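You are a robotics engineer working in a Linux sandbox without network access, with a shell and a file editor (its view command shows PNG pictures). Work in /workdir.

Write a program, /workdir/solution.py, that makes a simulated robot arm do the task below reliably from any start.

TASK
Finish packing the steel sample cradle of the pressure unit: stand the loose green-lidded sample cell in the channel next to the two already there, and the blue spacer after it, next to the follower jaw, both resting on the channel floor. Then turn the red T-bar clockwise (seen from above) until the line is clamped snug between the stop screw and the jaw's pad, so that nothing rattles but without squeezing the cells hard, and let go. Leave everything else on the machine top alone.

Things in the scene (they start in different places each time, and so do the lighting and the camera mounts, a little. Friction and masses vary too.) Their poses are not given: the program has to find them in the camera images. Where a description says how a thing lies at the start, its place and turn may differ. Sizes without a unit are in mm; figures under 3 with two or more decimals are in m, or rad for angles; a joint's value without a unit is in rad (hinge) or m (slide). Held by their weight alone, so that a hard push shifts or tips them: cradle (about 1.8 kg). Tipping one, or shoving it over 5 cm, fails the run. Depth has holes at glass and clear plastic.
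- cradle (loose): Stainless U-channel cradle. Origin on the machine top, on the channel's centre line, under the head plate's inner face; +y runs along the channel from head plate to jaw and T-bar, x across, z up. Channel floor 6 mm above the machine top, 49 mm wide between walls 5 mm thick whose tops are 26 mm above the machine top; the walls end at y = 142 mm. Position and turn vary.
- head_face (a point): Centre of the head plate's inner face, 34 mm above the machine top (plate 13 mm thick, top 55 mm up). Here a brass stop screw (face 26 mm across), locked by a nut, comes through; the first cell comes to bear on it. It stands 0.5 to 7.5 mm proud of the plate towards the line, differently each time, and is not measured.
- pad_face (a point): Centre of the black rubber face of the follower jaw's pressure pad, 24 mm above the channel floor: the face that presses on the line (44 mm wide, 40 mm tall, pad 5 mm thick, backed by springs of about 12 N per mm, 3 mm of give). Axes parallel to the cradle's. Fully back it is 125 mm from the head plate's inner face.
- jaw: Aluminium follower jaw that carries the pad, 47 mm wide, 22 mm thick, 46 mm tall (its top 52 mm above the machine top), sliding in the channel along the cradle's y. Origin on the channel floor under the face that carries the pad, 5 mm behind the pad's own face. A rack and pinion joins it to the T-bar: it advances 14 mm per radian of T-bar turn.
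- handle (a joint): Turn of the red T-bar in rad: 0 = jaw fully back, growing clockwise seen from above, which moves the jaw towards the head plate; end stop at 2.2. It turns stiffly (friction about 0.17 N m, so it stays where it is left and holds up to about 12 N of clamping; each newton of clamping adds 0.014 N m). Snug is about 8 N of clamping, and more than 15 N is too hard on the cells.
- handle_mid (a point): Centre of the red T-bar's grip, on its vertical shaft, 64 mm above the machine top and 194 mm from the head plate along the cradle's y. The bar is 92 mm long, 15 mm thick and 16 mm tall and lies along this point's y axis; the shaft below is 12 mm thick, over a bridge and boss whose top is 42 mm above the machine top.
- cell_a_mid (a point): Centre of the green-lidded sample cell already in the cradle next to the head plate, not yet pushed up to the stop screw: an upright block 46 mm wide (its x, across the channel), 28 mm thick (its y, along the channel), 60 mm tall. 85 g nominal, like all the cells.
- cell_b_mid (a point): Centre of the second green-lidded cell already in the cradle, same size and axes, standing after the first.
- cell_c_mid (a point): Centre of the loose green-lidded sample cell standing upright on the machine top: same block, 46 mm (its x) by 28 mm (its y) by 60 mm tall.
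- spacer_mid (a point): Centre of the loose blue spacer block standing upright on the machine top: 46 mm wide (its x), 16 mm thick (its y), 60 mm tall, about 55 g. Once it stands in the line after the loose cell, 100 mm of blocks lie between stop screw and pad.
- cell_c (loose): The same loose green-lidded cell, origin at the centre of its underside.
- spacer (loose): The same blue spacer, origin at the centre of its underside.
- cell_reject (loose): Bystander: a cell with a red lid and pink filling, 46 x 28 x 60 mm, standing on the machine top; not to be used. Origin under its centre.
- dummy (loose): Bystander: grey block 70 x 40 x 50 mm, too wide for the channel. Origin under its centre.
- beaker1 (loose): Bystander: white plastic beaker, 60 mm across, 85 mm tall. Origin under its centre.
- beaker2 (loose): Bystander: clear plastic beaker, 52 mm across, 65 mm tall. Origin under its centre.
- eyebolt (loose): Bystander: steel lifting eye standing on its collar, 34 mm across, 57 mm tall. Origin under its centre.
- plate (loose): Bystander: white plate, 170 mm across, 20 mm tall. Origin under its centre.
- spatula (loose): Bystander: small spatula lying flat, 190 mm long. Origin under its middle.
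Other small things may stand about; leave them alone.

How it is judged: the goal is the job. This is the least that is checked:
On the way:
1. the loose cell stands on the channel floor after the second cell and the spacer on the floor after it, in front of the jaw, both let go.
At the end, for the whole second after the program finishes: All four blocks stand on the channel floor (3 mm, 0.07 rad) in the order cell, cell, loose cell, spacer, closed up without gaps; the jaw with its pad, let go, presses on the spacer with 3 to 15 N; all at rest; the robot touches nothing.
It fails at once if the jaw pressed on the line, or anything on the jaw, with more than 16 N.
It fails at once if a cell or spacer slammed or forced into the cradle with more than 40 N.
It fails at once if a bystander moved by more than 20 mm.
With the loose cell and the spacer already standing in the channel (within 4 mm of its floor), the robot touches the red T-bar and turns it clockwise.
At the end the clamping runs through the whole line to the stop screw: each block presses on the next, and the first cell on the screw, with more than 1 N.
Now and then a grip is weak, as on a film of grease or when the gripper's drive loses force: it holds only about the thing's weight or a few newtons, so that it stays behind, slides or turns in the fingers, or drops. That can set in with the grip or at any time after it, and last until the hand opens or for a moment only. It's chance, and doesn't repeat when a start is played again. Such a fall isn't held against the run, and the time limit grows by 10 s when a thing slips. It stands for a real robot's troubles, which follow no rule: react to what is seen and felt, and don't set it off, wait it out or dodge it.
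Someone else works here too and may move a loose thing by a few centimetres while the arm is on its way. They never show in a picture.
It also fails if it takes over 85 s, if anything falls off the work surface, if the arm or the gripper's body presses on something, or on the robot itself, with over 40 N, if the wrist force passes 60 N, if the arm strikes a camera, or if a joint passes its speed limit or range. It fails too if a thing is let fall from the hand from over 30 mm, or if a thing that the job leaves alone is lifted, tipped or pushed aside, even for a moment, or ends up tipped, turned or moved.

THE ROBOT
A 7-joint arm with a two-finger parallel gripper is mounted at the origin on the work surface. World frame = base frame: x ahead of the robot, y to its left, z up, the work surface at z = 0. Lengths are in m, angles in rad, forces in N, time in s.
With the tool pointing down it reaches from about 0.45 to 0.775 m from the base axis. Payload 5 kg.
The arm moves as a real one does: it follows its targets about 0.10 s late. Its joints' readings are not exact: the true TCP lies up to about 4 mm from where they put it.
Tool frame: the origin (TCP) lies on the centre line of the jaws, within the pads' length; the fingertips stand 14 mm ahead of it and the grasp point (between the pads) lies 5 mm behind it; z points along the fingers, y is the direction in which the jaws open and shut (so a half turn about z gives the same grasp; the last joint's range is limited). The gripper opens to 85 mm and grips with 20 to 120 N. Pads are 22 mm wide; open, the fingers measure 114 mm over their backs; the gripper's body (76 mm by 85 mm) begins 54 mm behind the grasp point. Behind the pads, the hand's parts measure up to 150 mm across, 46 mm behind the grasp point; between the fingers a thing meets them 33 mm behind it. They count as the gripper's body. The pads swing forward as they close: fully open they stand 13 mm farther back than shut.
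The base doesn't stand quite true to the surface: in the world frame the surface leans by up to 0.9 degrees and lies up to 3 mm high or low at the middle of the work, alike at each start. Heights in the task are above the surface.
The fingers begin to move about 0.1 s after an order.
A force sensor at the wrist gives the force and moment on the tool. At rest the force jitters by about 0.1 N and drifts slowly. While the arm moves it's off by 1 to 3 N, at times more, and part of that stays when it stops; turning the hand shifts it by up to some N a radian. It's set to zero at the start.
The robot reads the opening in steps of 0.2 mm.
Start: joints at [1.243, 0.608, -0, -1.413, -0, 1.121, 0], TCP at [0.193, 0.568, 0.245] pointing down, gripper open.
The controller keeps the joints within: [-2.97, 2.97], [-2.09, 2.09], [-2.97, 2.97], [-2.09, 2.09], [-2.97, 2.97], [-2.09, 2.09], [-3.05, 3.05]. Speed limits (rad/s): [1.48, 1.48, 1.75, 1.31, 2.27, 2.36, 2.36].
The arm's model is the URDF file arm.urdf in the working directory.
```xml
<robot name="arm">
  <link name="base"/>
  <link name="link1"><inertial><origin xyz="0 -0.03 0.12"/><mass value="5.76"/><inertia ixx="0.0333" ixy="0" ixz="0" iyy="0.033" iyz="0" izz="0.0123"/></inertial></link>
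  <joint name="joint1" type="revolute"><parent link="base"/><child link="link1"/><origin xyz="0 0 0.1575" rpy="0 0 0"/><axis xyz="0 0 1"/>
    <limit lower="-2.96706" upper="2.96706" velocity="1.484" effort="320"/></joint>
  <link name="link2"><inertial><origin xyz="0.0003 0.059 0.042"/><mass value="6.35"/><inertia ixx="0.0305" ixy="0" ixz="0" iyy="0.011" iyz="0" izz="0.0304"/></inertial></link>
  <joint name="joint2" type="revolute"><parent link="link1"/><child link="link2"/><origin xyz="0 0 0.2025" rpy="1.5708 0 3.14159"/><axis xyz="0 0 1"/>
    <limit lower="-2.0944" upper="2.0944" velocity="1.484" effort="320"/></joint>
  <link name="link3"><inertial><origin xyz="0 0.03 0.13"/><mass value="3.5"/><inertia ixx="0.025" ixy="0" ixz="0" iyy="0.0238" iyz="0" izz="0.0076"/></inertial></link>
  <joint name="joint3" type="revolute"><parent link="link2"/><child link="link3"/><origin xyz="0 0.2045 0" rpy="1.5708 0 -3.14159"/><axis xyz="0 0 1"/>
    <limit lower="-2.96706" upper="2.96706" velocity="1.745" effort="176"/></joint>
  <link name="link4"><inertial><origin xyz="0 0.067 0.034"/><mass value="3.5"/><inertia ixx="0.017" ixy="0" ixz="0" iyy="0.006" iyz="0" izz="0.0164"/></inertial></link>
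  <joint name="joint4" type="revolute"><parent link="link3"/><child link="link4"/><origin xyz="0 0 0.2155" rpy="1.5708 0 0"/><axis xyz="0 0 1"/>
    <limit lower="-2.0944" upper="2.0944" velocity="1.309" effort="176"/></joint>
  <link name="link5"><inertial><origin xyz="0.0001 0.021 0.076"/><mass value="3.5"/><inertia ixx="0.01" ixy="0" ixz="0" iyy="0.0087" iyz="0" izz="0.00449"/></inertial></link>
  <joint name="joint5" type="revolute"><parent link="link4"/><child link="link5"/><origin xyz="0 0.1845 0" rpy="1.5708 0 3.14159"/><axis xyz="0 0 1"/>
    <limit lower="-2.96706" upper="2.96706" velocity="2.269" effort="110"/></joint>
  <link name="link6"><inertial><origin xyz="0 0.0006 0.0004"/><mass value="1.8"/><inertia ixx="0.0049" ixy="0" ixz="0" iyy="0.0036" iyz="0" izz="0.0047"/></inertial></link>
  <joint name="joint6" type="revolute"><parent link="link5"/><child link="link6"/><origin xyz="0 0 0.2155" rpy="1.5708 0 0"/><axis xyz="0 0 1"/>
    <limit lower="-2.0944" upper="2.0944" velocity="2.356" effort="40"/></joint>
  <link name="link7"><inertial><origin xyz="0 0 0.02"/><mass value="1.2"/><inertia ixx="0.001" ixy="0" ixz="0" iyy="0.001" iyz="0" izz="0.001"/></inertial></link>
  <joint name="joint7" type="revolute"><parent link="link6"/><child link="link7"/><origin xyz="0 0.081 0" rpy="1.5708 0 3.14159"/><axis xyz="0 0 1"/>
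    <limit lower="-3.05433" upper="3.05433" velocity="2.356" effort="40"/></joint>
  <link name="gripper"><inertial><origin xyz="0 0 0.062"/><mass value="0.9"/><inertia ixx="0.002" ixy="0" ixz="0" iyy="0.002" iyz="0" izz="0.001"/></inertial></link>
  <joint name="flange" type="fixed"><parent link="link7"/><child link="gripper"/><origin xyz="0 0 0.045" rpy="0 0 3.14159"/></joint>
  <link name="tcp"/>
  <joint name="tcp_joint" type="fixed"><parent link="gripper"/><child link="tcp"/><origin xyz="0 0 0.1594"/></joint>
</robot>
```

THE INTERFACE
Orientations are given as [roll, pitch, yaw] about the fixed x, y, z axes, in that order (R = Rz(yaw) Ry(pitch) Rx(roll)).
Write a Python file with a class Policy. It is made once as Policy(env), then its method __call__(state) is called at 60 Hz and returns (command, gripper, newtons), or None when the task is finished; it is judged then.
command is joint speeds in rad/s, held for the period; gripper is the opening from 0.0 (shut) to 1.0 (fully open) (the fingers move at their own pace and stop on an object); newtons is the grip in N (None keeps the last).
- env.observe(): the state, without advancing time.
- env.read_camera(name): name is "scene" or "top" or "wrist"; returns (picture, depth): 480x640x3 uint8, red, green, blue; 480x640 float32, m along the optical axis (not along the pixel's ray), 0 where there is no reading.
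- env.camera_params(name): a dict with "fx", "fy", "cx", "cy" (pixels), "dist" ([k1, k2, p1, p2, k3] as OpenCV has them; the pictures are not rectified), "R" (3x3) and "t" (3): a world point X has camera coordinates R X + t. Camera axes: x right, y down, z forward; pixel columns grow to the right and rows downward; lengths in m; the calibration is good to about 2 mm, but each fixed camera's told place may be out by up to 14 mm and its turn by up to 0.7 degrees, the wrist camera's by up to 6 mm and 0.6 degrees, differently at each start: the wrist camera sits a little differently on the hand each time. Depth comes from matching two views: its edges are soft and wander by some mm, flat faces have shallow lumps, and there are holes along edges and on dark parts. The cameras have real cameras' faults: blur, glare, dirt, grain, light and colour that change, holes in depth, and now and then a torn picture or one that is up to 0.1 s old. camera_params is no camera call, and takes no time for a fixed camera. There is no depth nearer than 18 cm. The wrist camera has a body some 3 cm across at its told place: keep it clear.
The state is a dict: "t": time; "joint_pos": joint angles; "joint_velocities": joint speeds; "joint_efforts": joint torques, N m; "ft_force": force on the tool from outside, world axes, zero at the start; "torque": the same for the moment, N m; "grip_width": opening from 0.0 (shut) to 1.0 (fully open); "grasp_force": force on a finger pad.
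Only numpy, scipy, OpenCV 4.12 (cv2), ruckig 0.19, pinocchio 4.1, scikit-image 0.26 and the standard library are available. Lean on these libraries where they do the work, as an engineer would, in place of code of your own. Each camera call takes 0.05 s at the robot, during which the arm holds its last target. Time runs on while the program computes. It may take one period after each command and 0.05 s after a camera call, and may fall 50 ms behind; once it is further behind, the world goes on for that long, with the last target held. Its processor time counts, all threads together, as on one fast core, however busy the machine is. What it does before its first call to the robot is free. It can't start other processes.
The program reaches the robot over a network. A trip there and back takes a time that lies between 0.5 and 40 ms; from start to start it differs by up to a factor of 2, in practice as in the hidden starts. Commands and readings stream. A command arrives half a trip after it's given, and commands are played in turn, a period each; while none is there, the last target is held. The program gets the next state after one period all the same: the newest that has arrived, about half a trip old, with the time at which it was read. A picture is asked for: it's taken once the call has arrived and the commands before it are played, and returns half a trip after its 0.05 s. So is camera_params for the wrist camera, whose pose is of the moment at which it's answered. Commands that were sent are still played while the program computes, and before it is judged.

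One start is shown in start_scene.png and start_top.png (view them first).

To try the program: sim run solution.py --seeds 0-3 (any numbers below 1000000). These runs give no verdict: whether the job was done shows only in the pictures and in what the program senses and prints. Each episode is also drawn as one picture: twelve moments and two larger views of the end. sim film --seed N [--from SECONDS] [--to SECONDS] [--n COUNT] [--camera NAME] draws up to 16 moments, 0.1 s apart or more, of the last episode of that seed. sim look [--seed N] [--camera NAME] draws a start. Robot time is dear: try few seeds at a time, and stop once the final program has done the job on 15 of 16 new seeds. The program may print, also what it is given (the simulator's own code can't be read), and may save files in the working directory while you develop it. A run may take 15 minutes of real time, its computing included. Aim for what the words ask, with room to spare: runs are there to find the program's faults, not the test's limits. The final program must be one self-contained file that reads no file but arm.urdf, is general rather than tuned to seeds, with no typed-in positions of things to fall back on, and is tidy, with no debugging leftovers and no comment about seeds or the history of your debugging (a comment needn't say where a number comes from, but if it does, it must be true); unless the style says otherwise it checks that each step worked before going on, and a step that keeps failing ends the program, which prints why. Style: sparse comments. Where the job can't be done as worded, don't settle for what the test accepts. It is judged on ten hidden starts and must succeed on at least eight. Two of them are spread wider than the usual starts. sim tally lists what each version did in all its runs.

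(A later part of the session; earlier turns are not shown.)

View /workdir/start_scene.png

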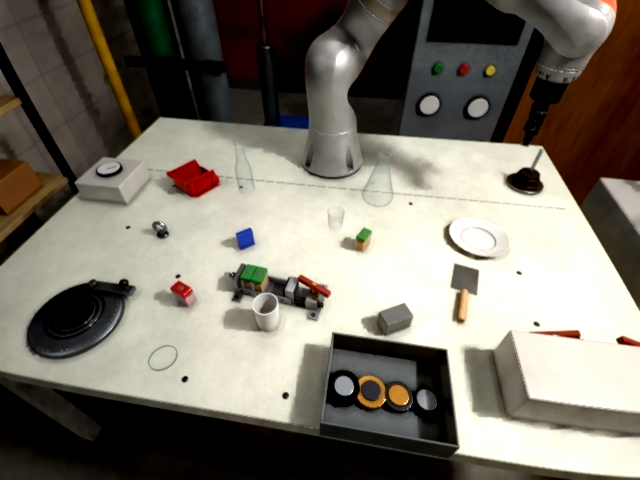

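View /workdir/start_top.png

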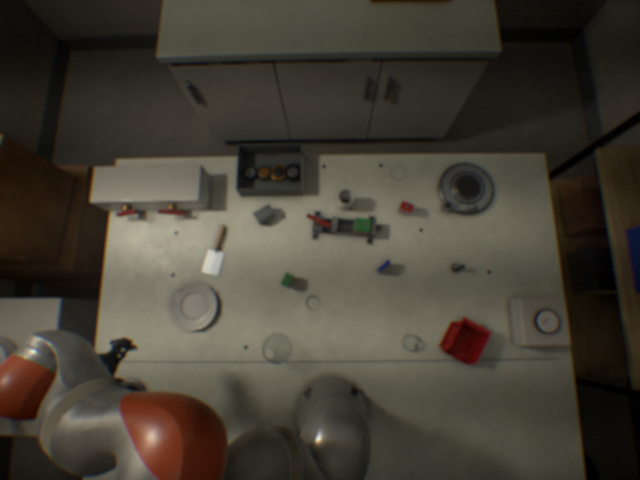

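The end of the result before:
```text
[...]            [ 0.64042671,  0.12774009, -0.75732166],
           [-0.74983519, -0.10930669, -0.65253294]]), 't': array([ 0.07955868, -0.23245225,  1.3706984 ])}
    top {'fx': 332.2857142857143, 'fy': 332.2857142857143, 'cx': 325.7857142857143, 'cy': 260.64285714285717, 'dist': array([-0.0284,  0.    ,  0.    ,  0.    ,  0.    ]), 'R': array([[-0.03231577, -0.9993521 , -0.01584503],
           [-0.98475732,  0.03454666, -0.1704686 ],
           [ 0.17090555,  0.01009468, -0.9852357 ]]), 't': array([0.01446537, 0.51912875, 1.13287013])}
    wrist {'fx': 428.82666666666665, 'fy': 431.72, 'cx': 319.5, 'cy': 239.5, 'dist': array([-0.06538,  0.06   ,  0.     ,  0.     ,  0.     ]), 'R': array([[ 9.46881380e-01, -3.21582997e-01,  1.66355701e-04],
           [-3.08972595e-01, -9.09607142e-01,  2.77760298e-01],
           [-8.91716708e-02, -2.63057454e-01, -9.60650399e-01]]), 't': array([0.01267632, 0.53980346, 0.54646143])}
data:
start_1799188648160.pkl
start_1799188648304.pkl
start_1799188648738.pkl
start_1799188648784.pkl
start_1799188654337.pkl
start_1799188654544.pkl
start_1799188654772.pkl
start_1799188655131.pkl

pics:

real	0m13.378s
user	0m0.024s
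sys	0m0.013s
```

```bash
cd /workdir; cat > dev/v1.py <<'E'
import numpy as np, pickle, glob, cv2
def cloud(dep,p):
    K=np.array([[p['fx'],0,p['cx']],[0,p['fy'],p['cy']],[0,0,1]])
    u,v=np.meshgrid(np.arange(640.),np.arange(480.))
    n=cv2.undistortPoints(np.stack([u,v],-1).reshape(-1,1,2),K,p['dist']).reshape(480,640,2)
    P=np.dstack([n,np.ones((480,640))])*dep[...,None]
    return (P-p['t'])@p['R']
def ortho(img,p,z,x0=.25,x1=.9,y0=-.45,y1=.45,r=.0015):
    K=np.array([[p['fx'],0,p['cx']],[0,p['fy'],p['cy']],[0,0,1]])
    Y,X=np.meshgrid(np.arange(y1,y0,-r),np.arange(x1,x0,-r))
    P=np.stack([X,Y,X*0+z],-1).reshape(-1,3)@p['R'].T+p['t']
    uv=cv2.projectPoints(P,np.zeros(3),np.zeros(3),K,p['dist'])[0].reshape(*X.shape,2).astype('f')
    return cv2.remap(img,uv[...,0],uv[...,1],cv2.INTER_CUBIC)
if __name__=='__main__':
  T=[];S=[]
  for f in sorted(glob.glob('data/start*')):
    d=pickle.load(open(f,'rb'))
    (im,dep),p=d['top']; T.append(ortho(im,p,.05))
    (im,dep),p=d['scene']; S.append(cv2.resize(im[140:400,100:500],None,fx=1.5,fy=1.5,interpolation=cv2.INTER_CUBIC))
    print(-p['R'].T@p['t'])
  g=lambda T:np.vstack([np.hstack((T+[T[0]*0])[i:i+3]) for i in (0,3,6)])[...,::-1]
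  cv2.imwrite('pics/t.png',g(T));cv2.imwrite('pics/s.png',g(S))
  o=[]
  for n in ['top','scene','wrist']:
    (im,dep),p=d[n]; z=cloud(dep,p)[...,2]
    c=cv2.applyColorMap(np.clip((z+.02)/.12*255,0,255).astype('u1'),cv2.COLORMAP_TURBO);c[dep==0]=0
    o.append(np.vstack([im[...,::-1],c]))
  cv2.imwrite('pics/d.png',np.hstack(o))
E
python3 dev/v1.py
```

View /workdir/pics/t.png

View /workdir/pics/s.png

View /workdir/pics/d.png

```text
[1.14761524 0.11129458 0.71429804]
[1.16530685 0.10163488 0.72027541]
[1.17773854 0.07847947 0.72719202]
[1.16723297 0.11287917 0.71545377]
[1.189884   0.10109373 0.71633363]
[1.1936884  0.10479106 0.72060612]
[1.1817015  0.11313741 0.73133865]
[1.15057648 0.09183156 0.69765589]
```

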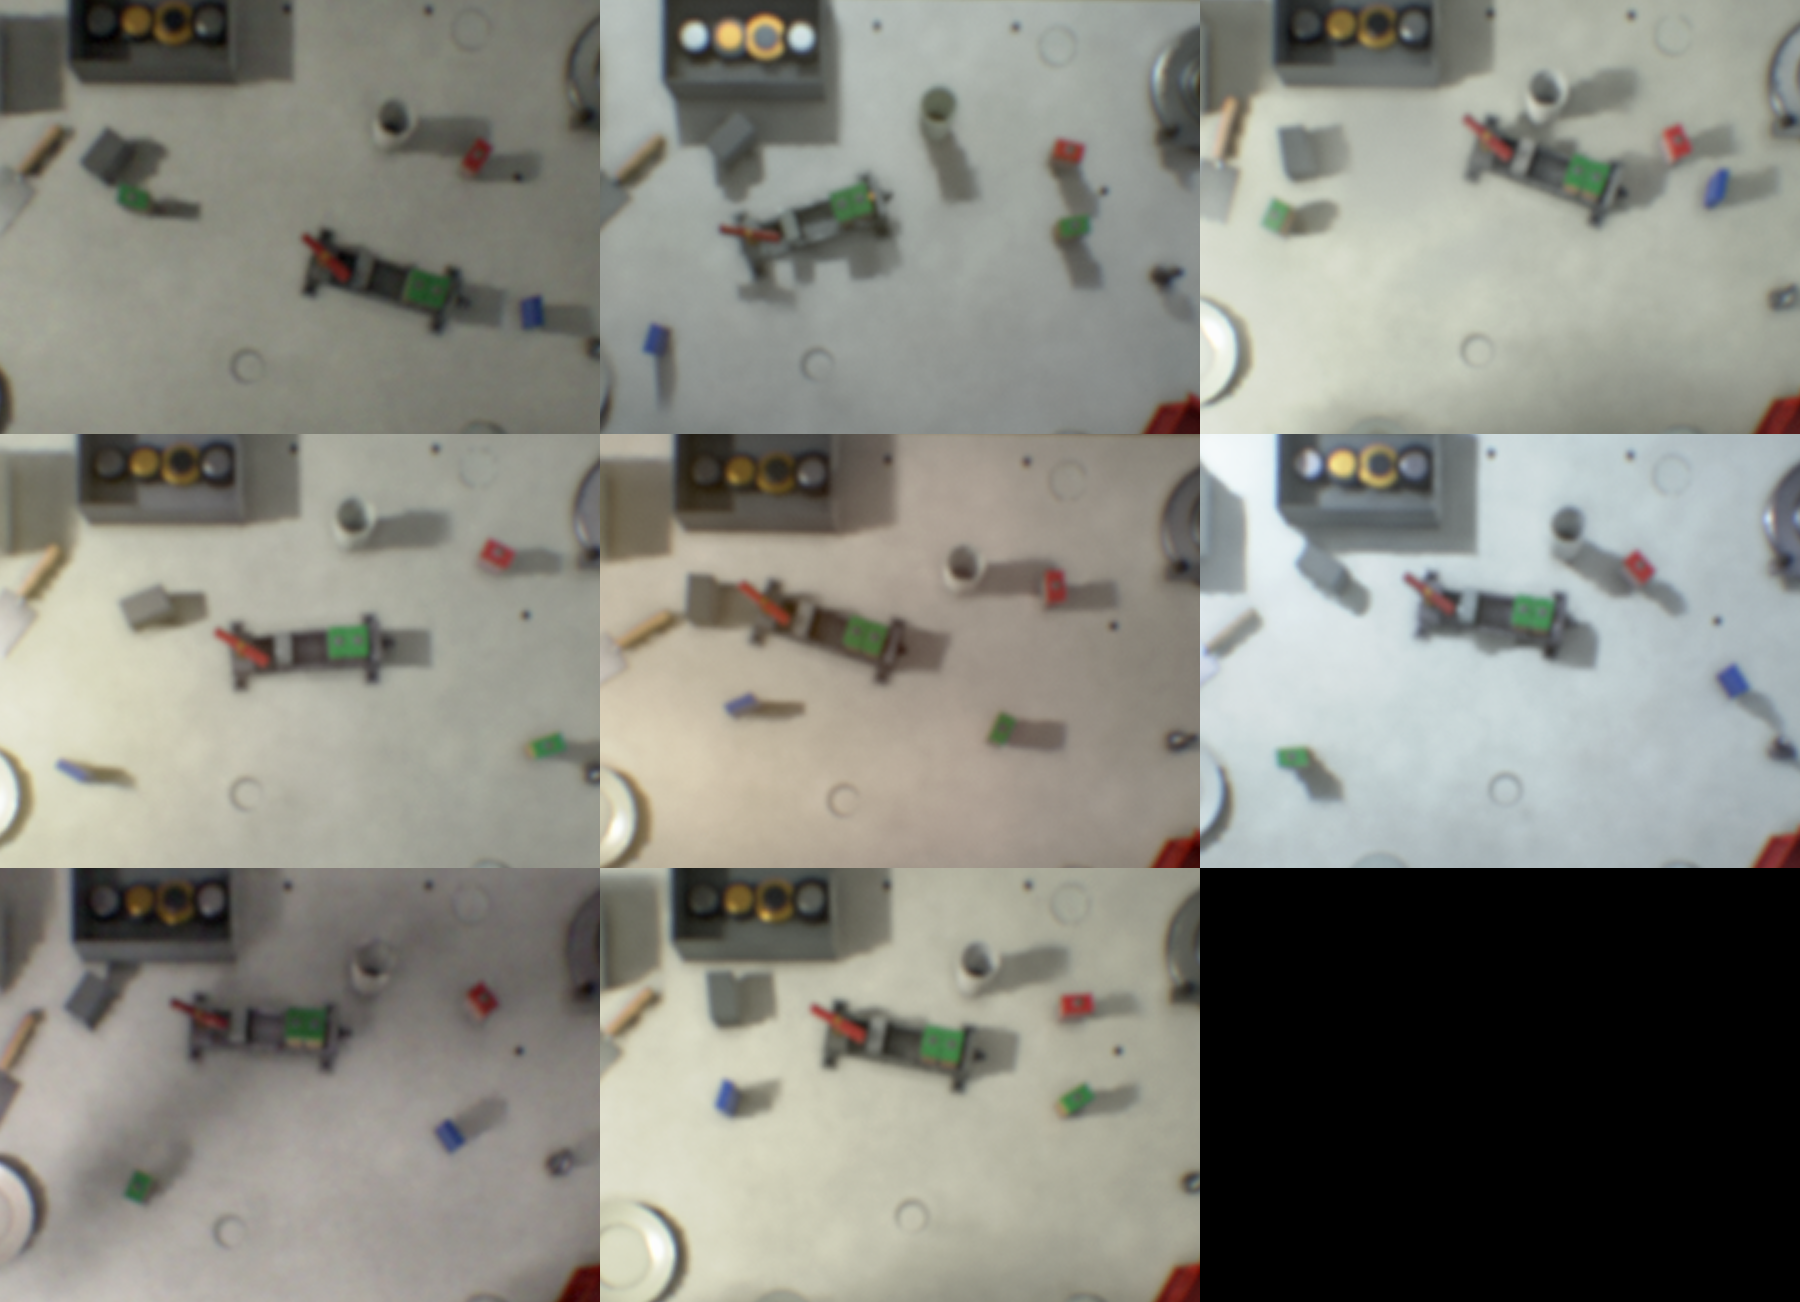

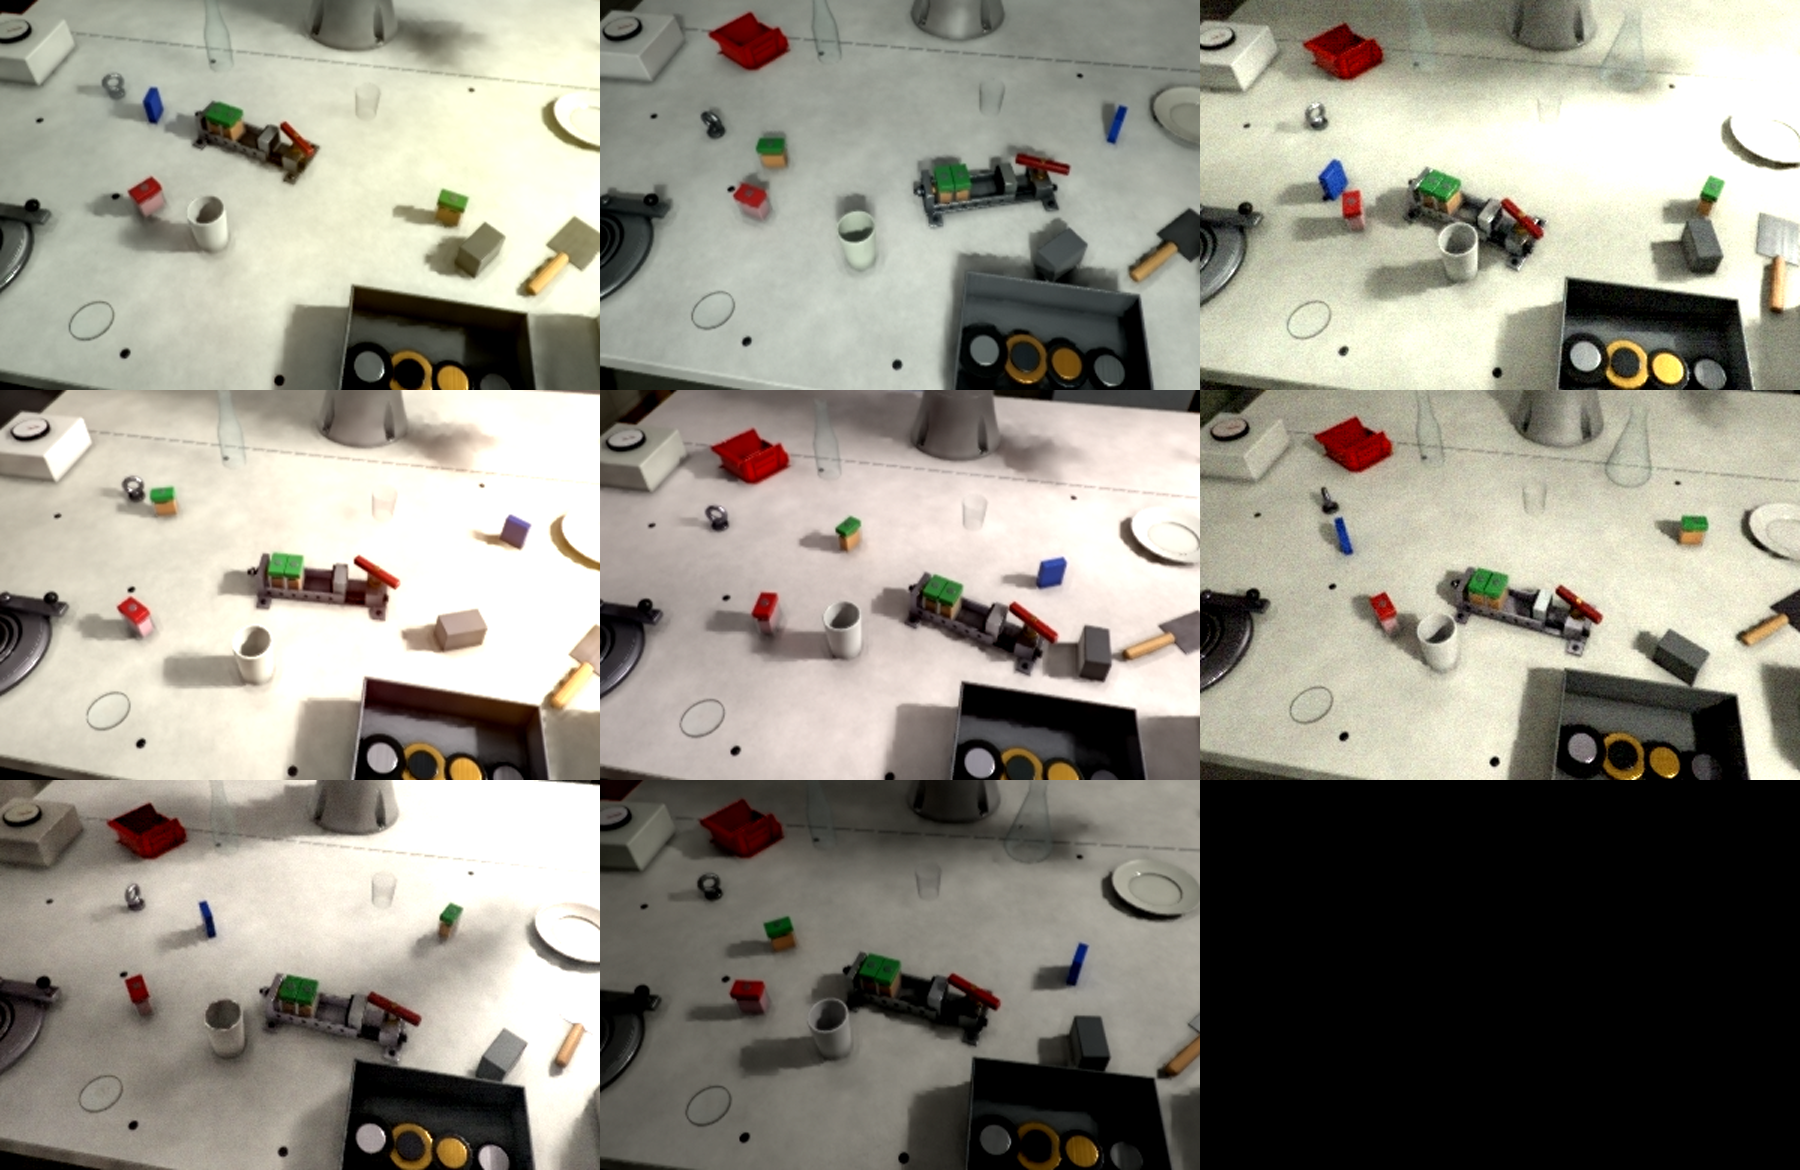

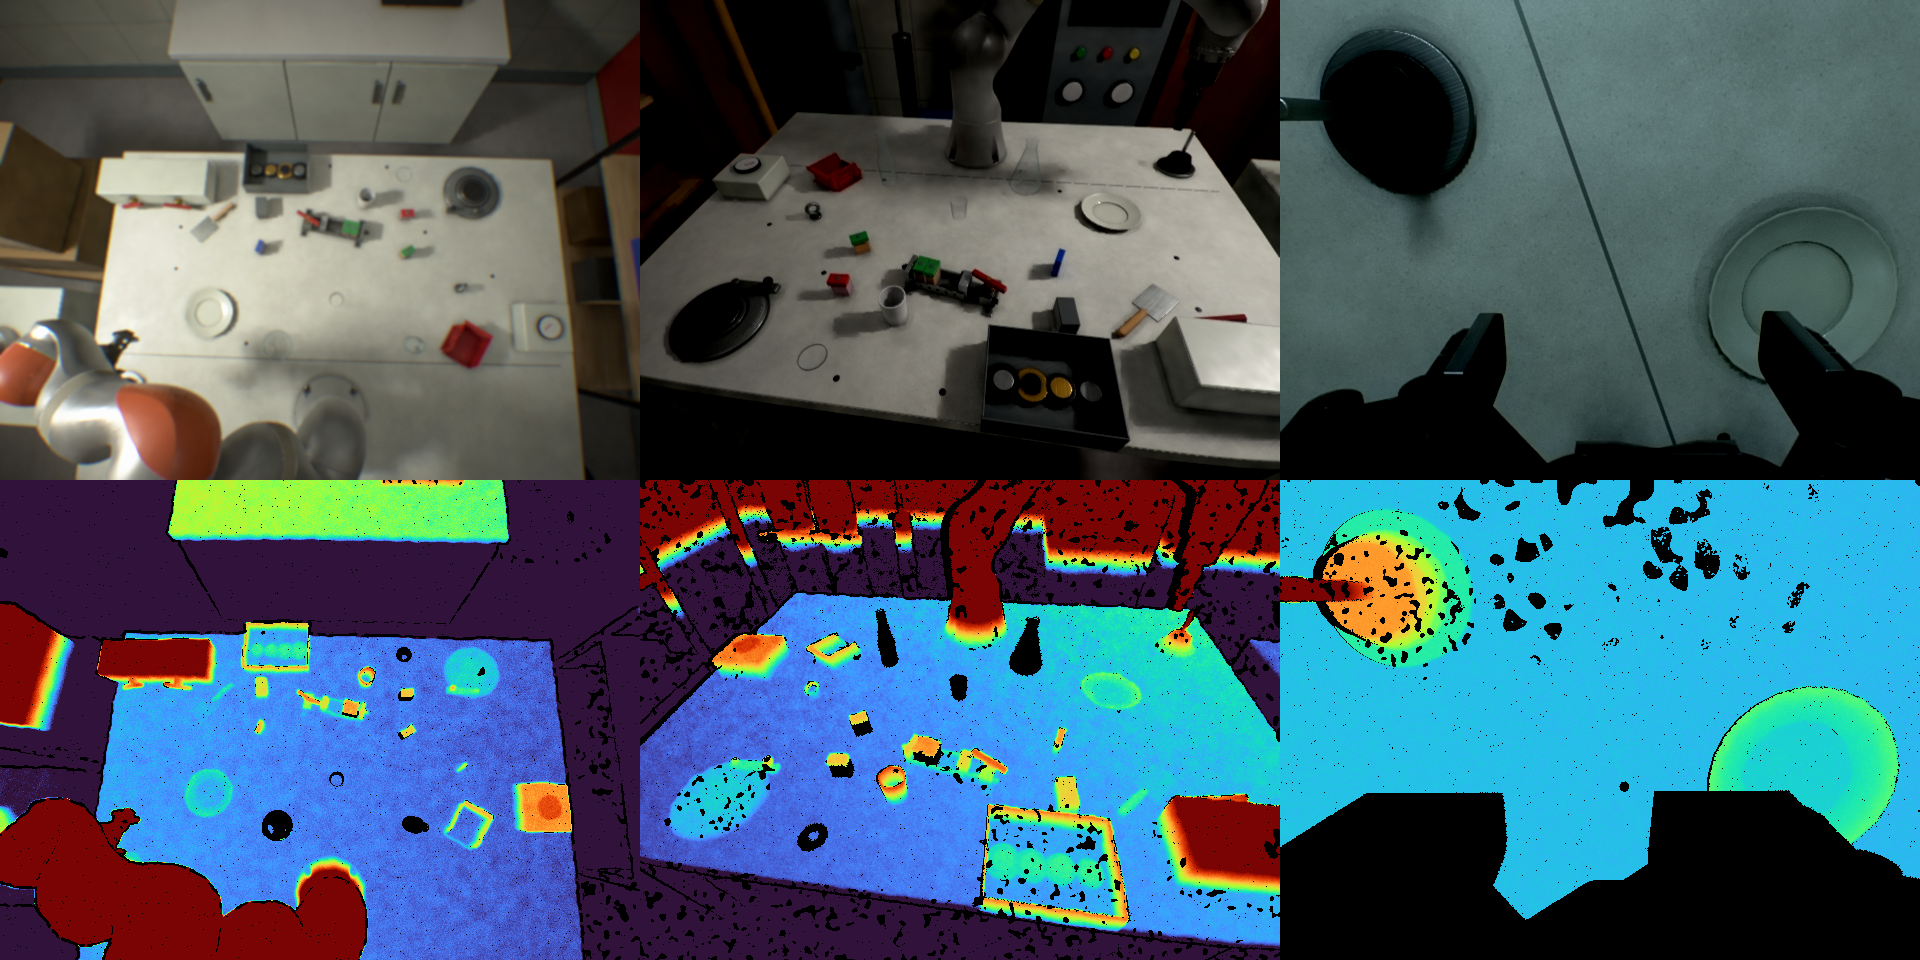

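```bash
cd /workdir; cat > dev/base.py <<'E'
import numpy as np, cv2, pinocchio as pin, pickle, time
from scipy.spatial.transform import Rotation as Rot
DT=1/60
VMAX=np.array([1.48,1.48,1.75,1.31,2.27,2.36,2.36])
class Arm:
    def __init__(s):
        s.m=pin.buildModelFromUrdf('arm.urdf'); s.d=s.m.createData(); s.f=s.m.getFrameId('tcp')
    def fk(s,q):
        pin.framesForwardKinematics(s.m,s.d,q); return s.d.oMf[s.f].homogeneous.copy()
    def ik(s,T,q,n=30):
        q=q.copy()
        for _ in range(n):
            C=s.fk(q); e=np.r_[T[:3,3]-C[:3,3],pin.log3(T[:3,:3]@C[:3,:3].T)]
            if np.abs(e).max()<1e-6:break
            J=pin.computeFrameJacobian(s.m,s.d,q,s.f,pin.LOCAL_WORLD_ALIGNED); J[:,2]=0
            dq=J.T@np.linalg.solve(J@J.T+1e-6*np.eye(6),e); q+=dq*min(1,.3/np.abs(dq).max())
        return q
def down(p,yaw):
    T=np.eye(4);T[:3,:3]=Rot.from_euler('xyz',[np.pi,0,yaw]).as_matrix();T[:3,3]=p;return T
def cloud(dep,p):
    K=np.array([[p['fx'],0,p['cx']],[0,p['fy'],p['cy']],[0,0,1]])
    u,v=np.meshgrid(np.arange(640.),np.arange(480.))
    n=cv2.undistortPoints(np.stack([u,v],-1).reshape(-1,1,2),K,p['dist']).reshape(480,640,2)
    P=np.dstack([n,np.ones((480,640))])*dep[...,None]
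    return (P-p['t'])@p['R']
E
cat dev/base.py > dev/look.py; cat >> dev/look.py <<'E'
class Policy:
    def __init__(s,env):
        s.env=env;s.a=Arm();s.g=s.run();s.log=[];s.shots=[];s.grip=1.
    def __call__(s,st):
        s.st=st
        if not s.log:s.q=st['joint_pos'].copy()
        s.log.append((st,s.q.copy()))
        return next(s.g,None)
    def go(s,T):
        q1=s.a.ik(T,s.q);q0=s.q.copy();n=int(max(.7,(np.abs(q1-q0)/VMAX).max()*1.875/.7)*60)
        for i in range(1,n+25):
            u=min(1,i/n);q=q0+(q1-q0)*(10*u**3-15*u**4+6*u**5);v=(q-s.q)/DT;s.q=q
            yield v,s.grip,40
    def snap(s,n='wrist'):
        r=s.env.read_camera(n);p=s.env.camera_params(n);s.shots.append((n,r,p,s.st));return r,p
    def run(s):
        (im,dep),p=s.snap('scene');s.snap('top');s.snap()
        P=cloud(dep,p);f=im.astype('f')+5
        ok=(dep>0)&(P[...,2]>.03)&(P[...,2]<.1)&(P[...,0]>.33)&(P[...,0]<.8)&(abs(P[...,1])<.45)
        def blobs(m):
            n,l,st,_=cv2.connectedComponentsWithStats((m&ok).astype('u1'))
            return [np.median(P[l==i+1],0) for i in np.argsort(-st[1:,4])]
        G=blobs(f[...,1]>1.3*np.maximum(f[...,0],f[...,2]));B=blobs(f[...,2]>1.3*np.maximum(f[...,0],f[...,1]));R=blobs(f[...,0]>2.2*np.maximum(f[...,2],f[...,1]))
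        r=min(R,key=lambda r:abs(np.linalg.norm(r-G[0])-.157)+(r[1]<G[0][1]))
        a=r-G[0];a[2]=0;a/=np.linalg.norm(a);y=np.arctan2(a[1],a[0]);c=G[0]+.05*a
        L=[g for g in G if np.linalg.norm(g-G[0])>.06][0]
        for pos,z,yaw in [(c,.16,y),(c,.10,y),(c,.16,y+np.pi/2),(c,.16,y+np.pi-.01),(c,.10,y+np.pi-.01),(r,.13,y+np.pi/2),(L,.13,np.pi),(B[0],.13,np.pi)]:
            yield from s.go(down([pos[0],pos[1],z],yaw));s.snap()
        p=s.shots[2][2];C=np.eye(4);C[:3,:3]=p['R'].T;C[:3,3]=-p['R'].T@p['t']
        print(np.round(np.linalg.inv(s.a.fk(s.log[0][1]))@C,5),s.a.fk(s.log[0][1]))
        print(s.q-s.st['joint_pos'])
        pickle.dump((s.shots,s.log),open('/workdir/data/look_%d.pkl'%(s.shots[0][2]['t'][0]*1e6),'wb'))
E
time sim run dev/look.py --seeds 0-3; cat > dev/v2.py <<'E'
import sys;sys.path.insert(0,'dev')
from base import *
import glob
for k,f in enumerate(sorted(glob.glob('data/look*'))):
    sh,log=pickle.load(open(f,'rb'))
    T=[s[1][0][...,::-1] for s in sh[2:]]
    cv2.imwrite(f'pics/l{k}.png',np.vstack([np.hstack(T[i:i+3]) for i in (0,3,6)]))
    T=[]
    for n,(im,dep),p,st in sh[2:]:
        z=cloud(dep,p)[...,2]
        c=cv2.applyColorMap(np.clip((z+.01)/.09*255,0,255).astype('u1'),cv2.COLORMAP_TURBO);c[dep==0]=0;T.append(c)
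    cv2.imwrite(f'pics/ld{k}.png',np.vstack([np.hstack(T[i:i+3]) for i in (0,3,6)]))
E
python3 dev/v2.py
```

View /workdir/pics/l1.png

View /workdir/pics/ld1.png

```text
seed 0: ran (17.16 s, 0.06 s of it while the program computed)
  peaks (forces smoothed over 0.04 s; joint_speed as a share of its limit): {'wrist_N': 4.87, 'joint_speed': 0.7}
  printed:
    [[ 4.2000e-04 -9.6064e-01 -2.7781e-01  7.0340e-02]
     [ 1.0000e+00  3.5000e-04  3.0000e-04 -1.3010e-02]
     [-1.9000e-04 -2.7781e-01  9.6064e-01 -1.2969e-01]
     [ 0.0000e+00  0.0000e+00  0.0000e+00  1.0000e+00]] [[ 3.21977831e-01  9.46747208e-01 -2.74514043e-06  1.93168596e-01]
     [ 9.46747207e-01 -3.21977831e-01  5.87206256e-05  5.68059252e-01]
     [ 5.47097140e-05 -2.15056937e-05 -9.99999998e-01  2.45327839e-01]
     [ 0.00000000e+00  0.00000000e+00  0.00000000e+00  1.00000000e+00]]
    [-1.85120818e-05 -1.12460691e-05  2.94643315e-05  3.22626991e-05
     -2.48247967e-05 -2.95470645e-05 -1.42319768e+00]
seed 1: ran (17.44 s, 0.06 s of it while the program computed)
  peaks (forces smoothed over 0.04 s; joint_speed as a share of its limit): {'wrist_N': 2.98, 'joint_speed': 0.7}
  printed:
    [[ 3.8000e-04 -9.6066e-01 -2.7772e-01  7.0360e-02]
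     [ 1.0000e+00  3.2000e-04  2.7000e-04 -1.3000e-02]
     [-1.8000e-04 -2.7772e-01  9.6066e-01 -1.2972e-01]
     [ 0.0000e+00  0.0000e+00  0.0000e+00  1.0000e+00]] [[ 3.21942538e-01  9.46759210e-01 -2.35542862e-05  1.93161526e-01]
     [ 9.46759209e-01 -3.21942539e-01 -3.91996564e-05  5.68031304e-01]
     [-4.46957624e-05 -9.68020048e-06 -9.99999999e-01  2.45308024e-01]
     [ 0.00000000e+00  0.00000000e+00  0.00000000e+00  1.00000000e+00]]
    [-2.73528198e-06  4.34814691e-05  1.41142390e-05 -1.50727016e-05
     -3.00600847e-05  4.12736382e-05 -1.81234319e+00]
seed 2: ran (17.64 s)
  peaks (forces smoothed over 0.04 s; joint_speed as a share of its limit): {'wrist_N': 3.91, 'joint_speed': 0.7}; upsets: ['cell_c was moved 19 mm at 13.1 s']
  printed:
    [[ 3.4000e-04 -9.6066e-01 -2.7772e-01  7.0360e-02]
     [ 1.0000e+00  2.8000e-04  2.5000e-04 -1.2970e-02]
     [-1.6000e-04 -2.7772e-01  9.6066e-01 -1.2971e-01]
     [ 0.0000e+00  0.0000e+00  0.0000e+00  1.0000e+00]] [[ 3.21907821e-01  9.46771015e-01 -1.04458313e-05  1.93144484e-01]
     [ 9.46771014e-01 -3.21907822e-01 -4.21445439e-05  5.68041283e-01]
     [-4.32638274e-05  3.67684802e-06 -9.99999999e-01  2.45314663e-01]
     [ 0.00000000e+00  0.00000000e+00  0.00000000e+00  1.00000000e+00]]
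    [ 3.87136440e-05 -3.05099187e-06  2.71429810e-05 -4.16839910e-06
     -5.59701053e-06  2.86625313e-05 -1.63373723e+00]
seed 3: ran (18.34 s, 0.06 s of it while the program computed)
  peaks (forces smoothed over 0.04 s; joint_speed as a share of its limit): {'wrist_N': 2.56, 'joint_speed': 0.7}; upsets: ['cell_c was moved 25 mm at 12.9 s']
  printed:
    [[ 4.1000e-04 -9.6065e-01 -2.7775e-01  7.0350e-02]
     [ 1.0000e+00  3.4000e-04  3.0000e-04 -1.3000e-02]
     [-2.0000e-04 -2.7775e-01  9.6065e-01 -1.2970e-01]
     [ 0.0000e+00  0.0000e+00  0.0000e+00  1.0000e+00]] [[ 3.21973172e-01  9.46748792e-01 -3.41249381e-05  1.93157539e-01]
     [ 9.46748793e-01 -3.21973172e-01 -1.93910389e-06  5.68044857e-01]
     [-1.28231588e-05 -3.16834045e-05 -9.99999999e-01  2.45316125e-01]
     [ 0.00000000e+00  0.00000000e+00  0.00000000e+00  1.00000000e+00]]
    [ 2.28328571e-05  1.22200133e-05 -3.84963761e-05 -1.19978312e-06
      4.53821581e-05  1.37297618e-05 -1.71781139e+00]
seed 0 drawn, picture: /workdir/pics/film_12_0.png
seed 1 drawn, picture: /workdir/pics/film_12_1.png
seed 2 drawn, picture: /workdir/pics/film_12_2.png
seed 3 drawn, picture: /workdir/pics/film_12_3.png
4 run

real	0m26.325s
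user	0m0.033s
sys	0m0.003s
```

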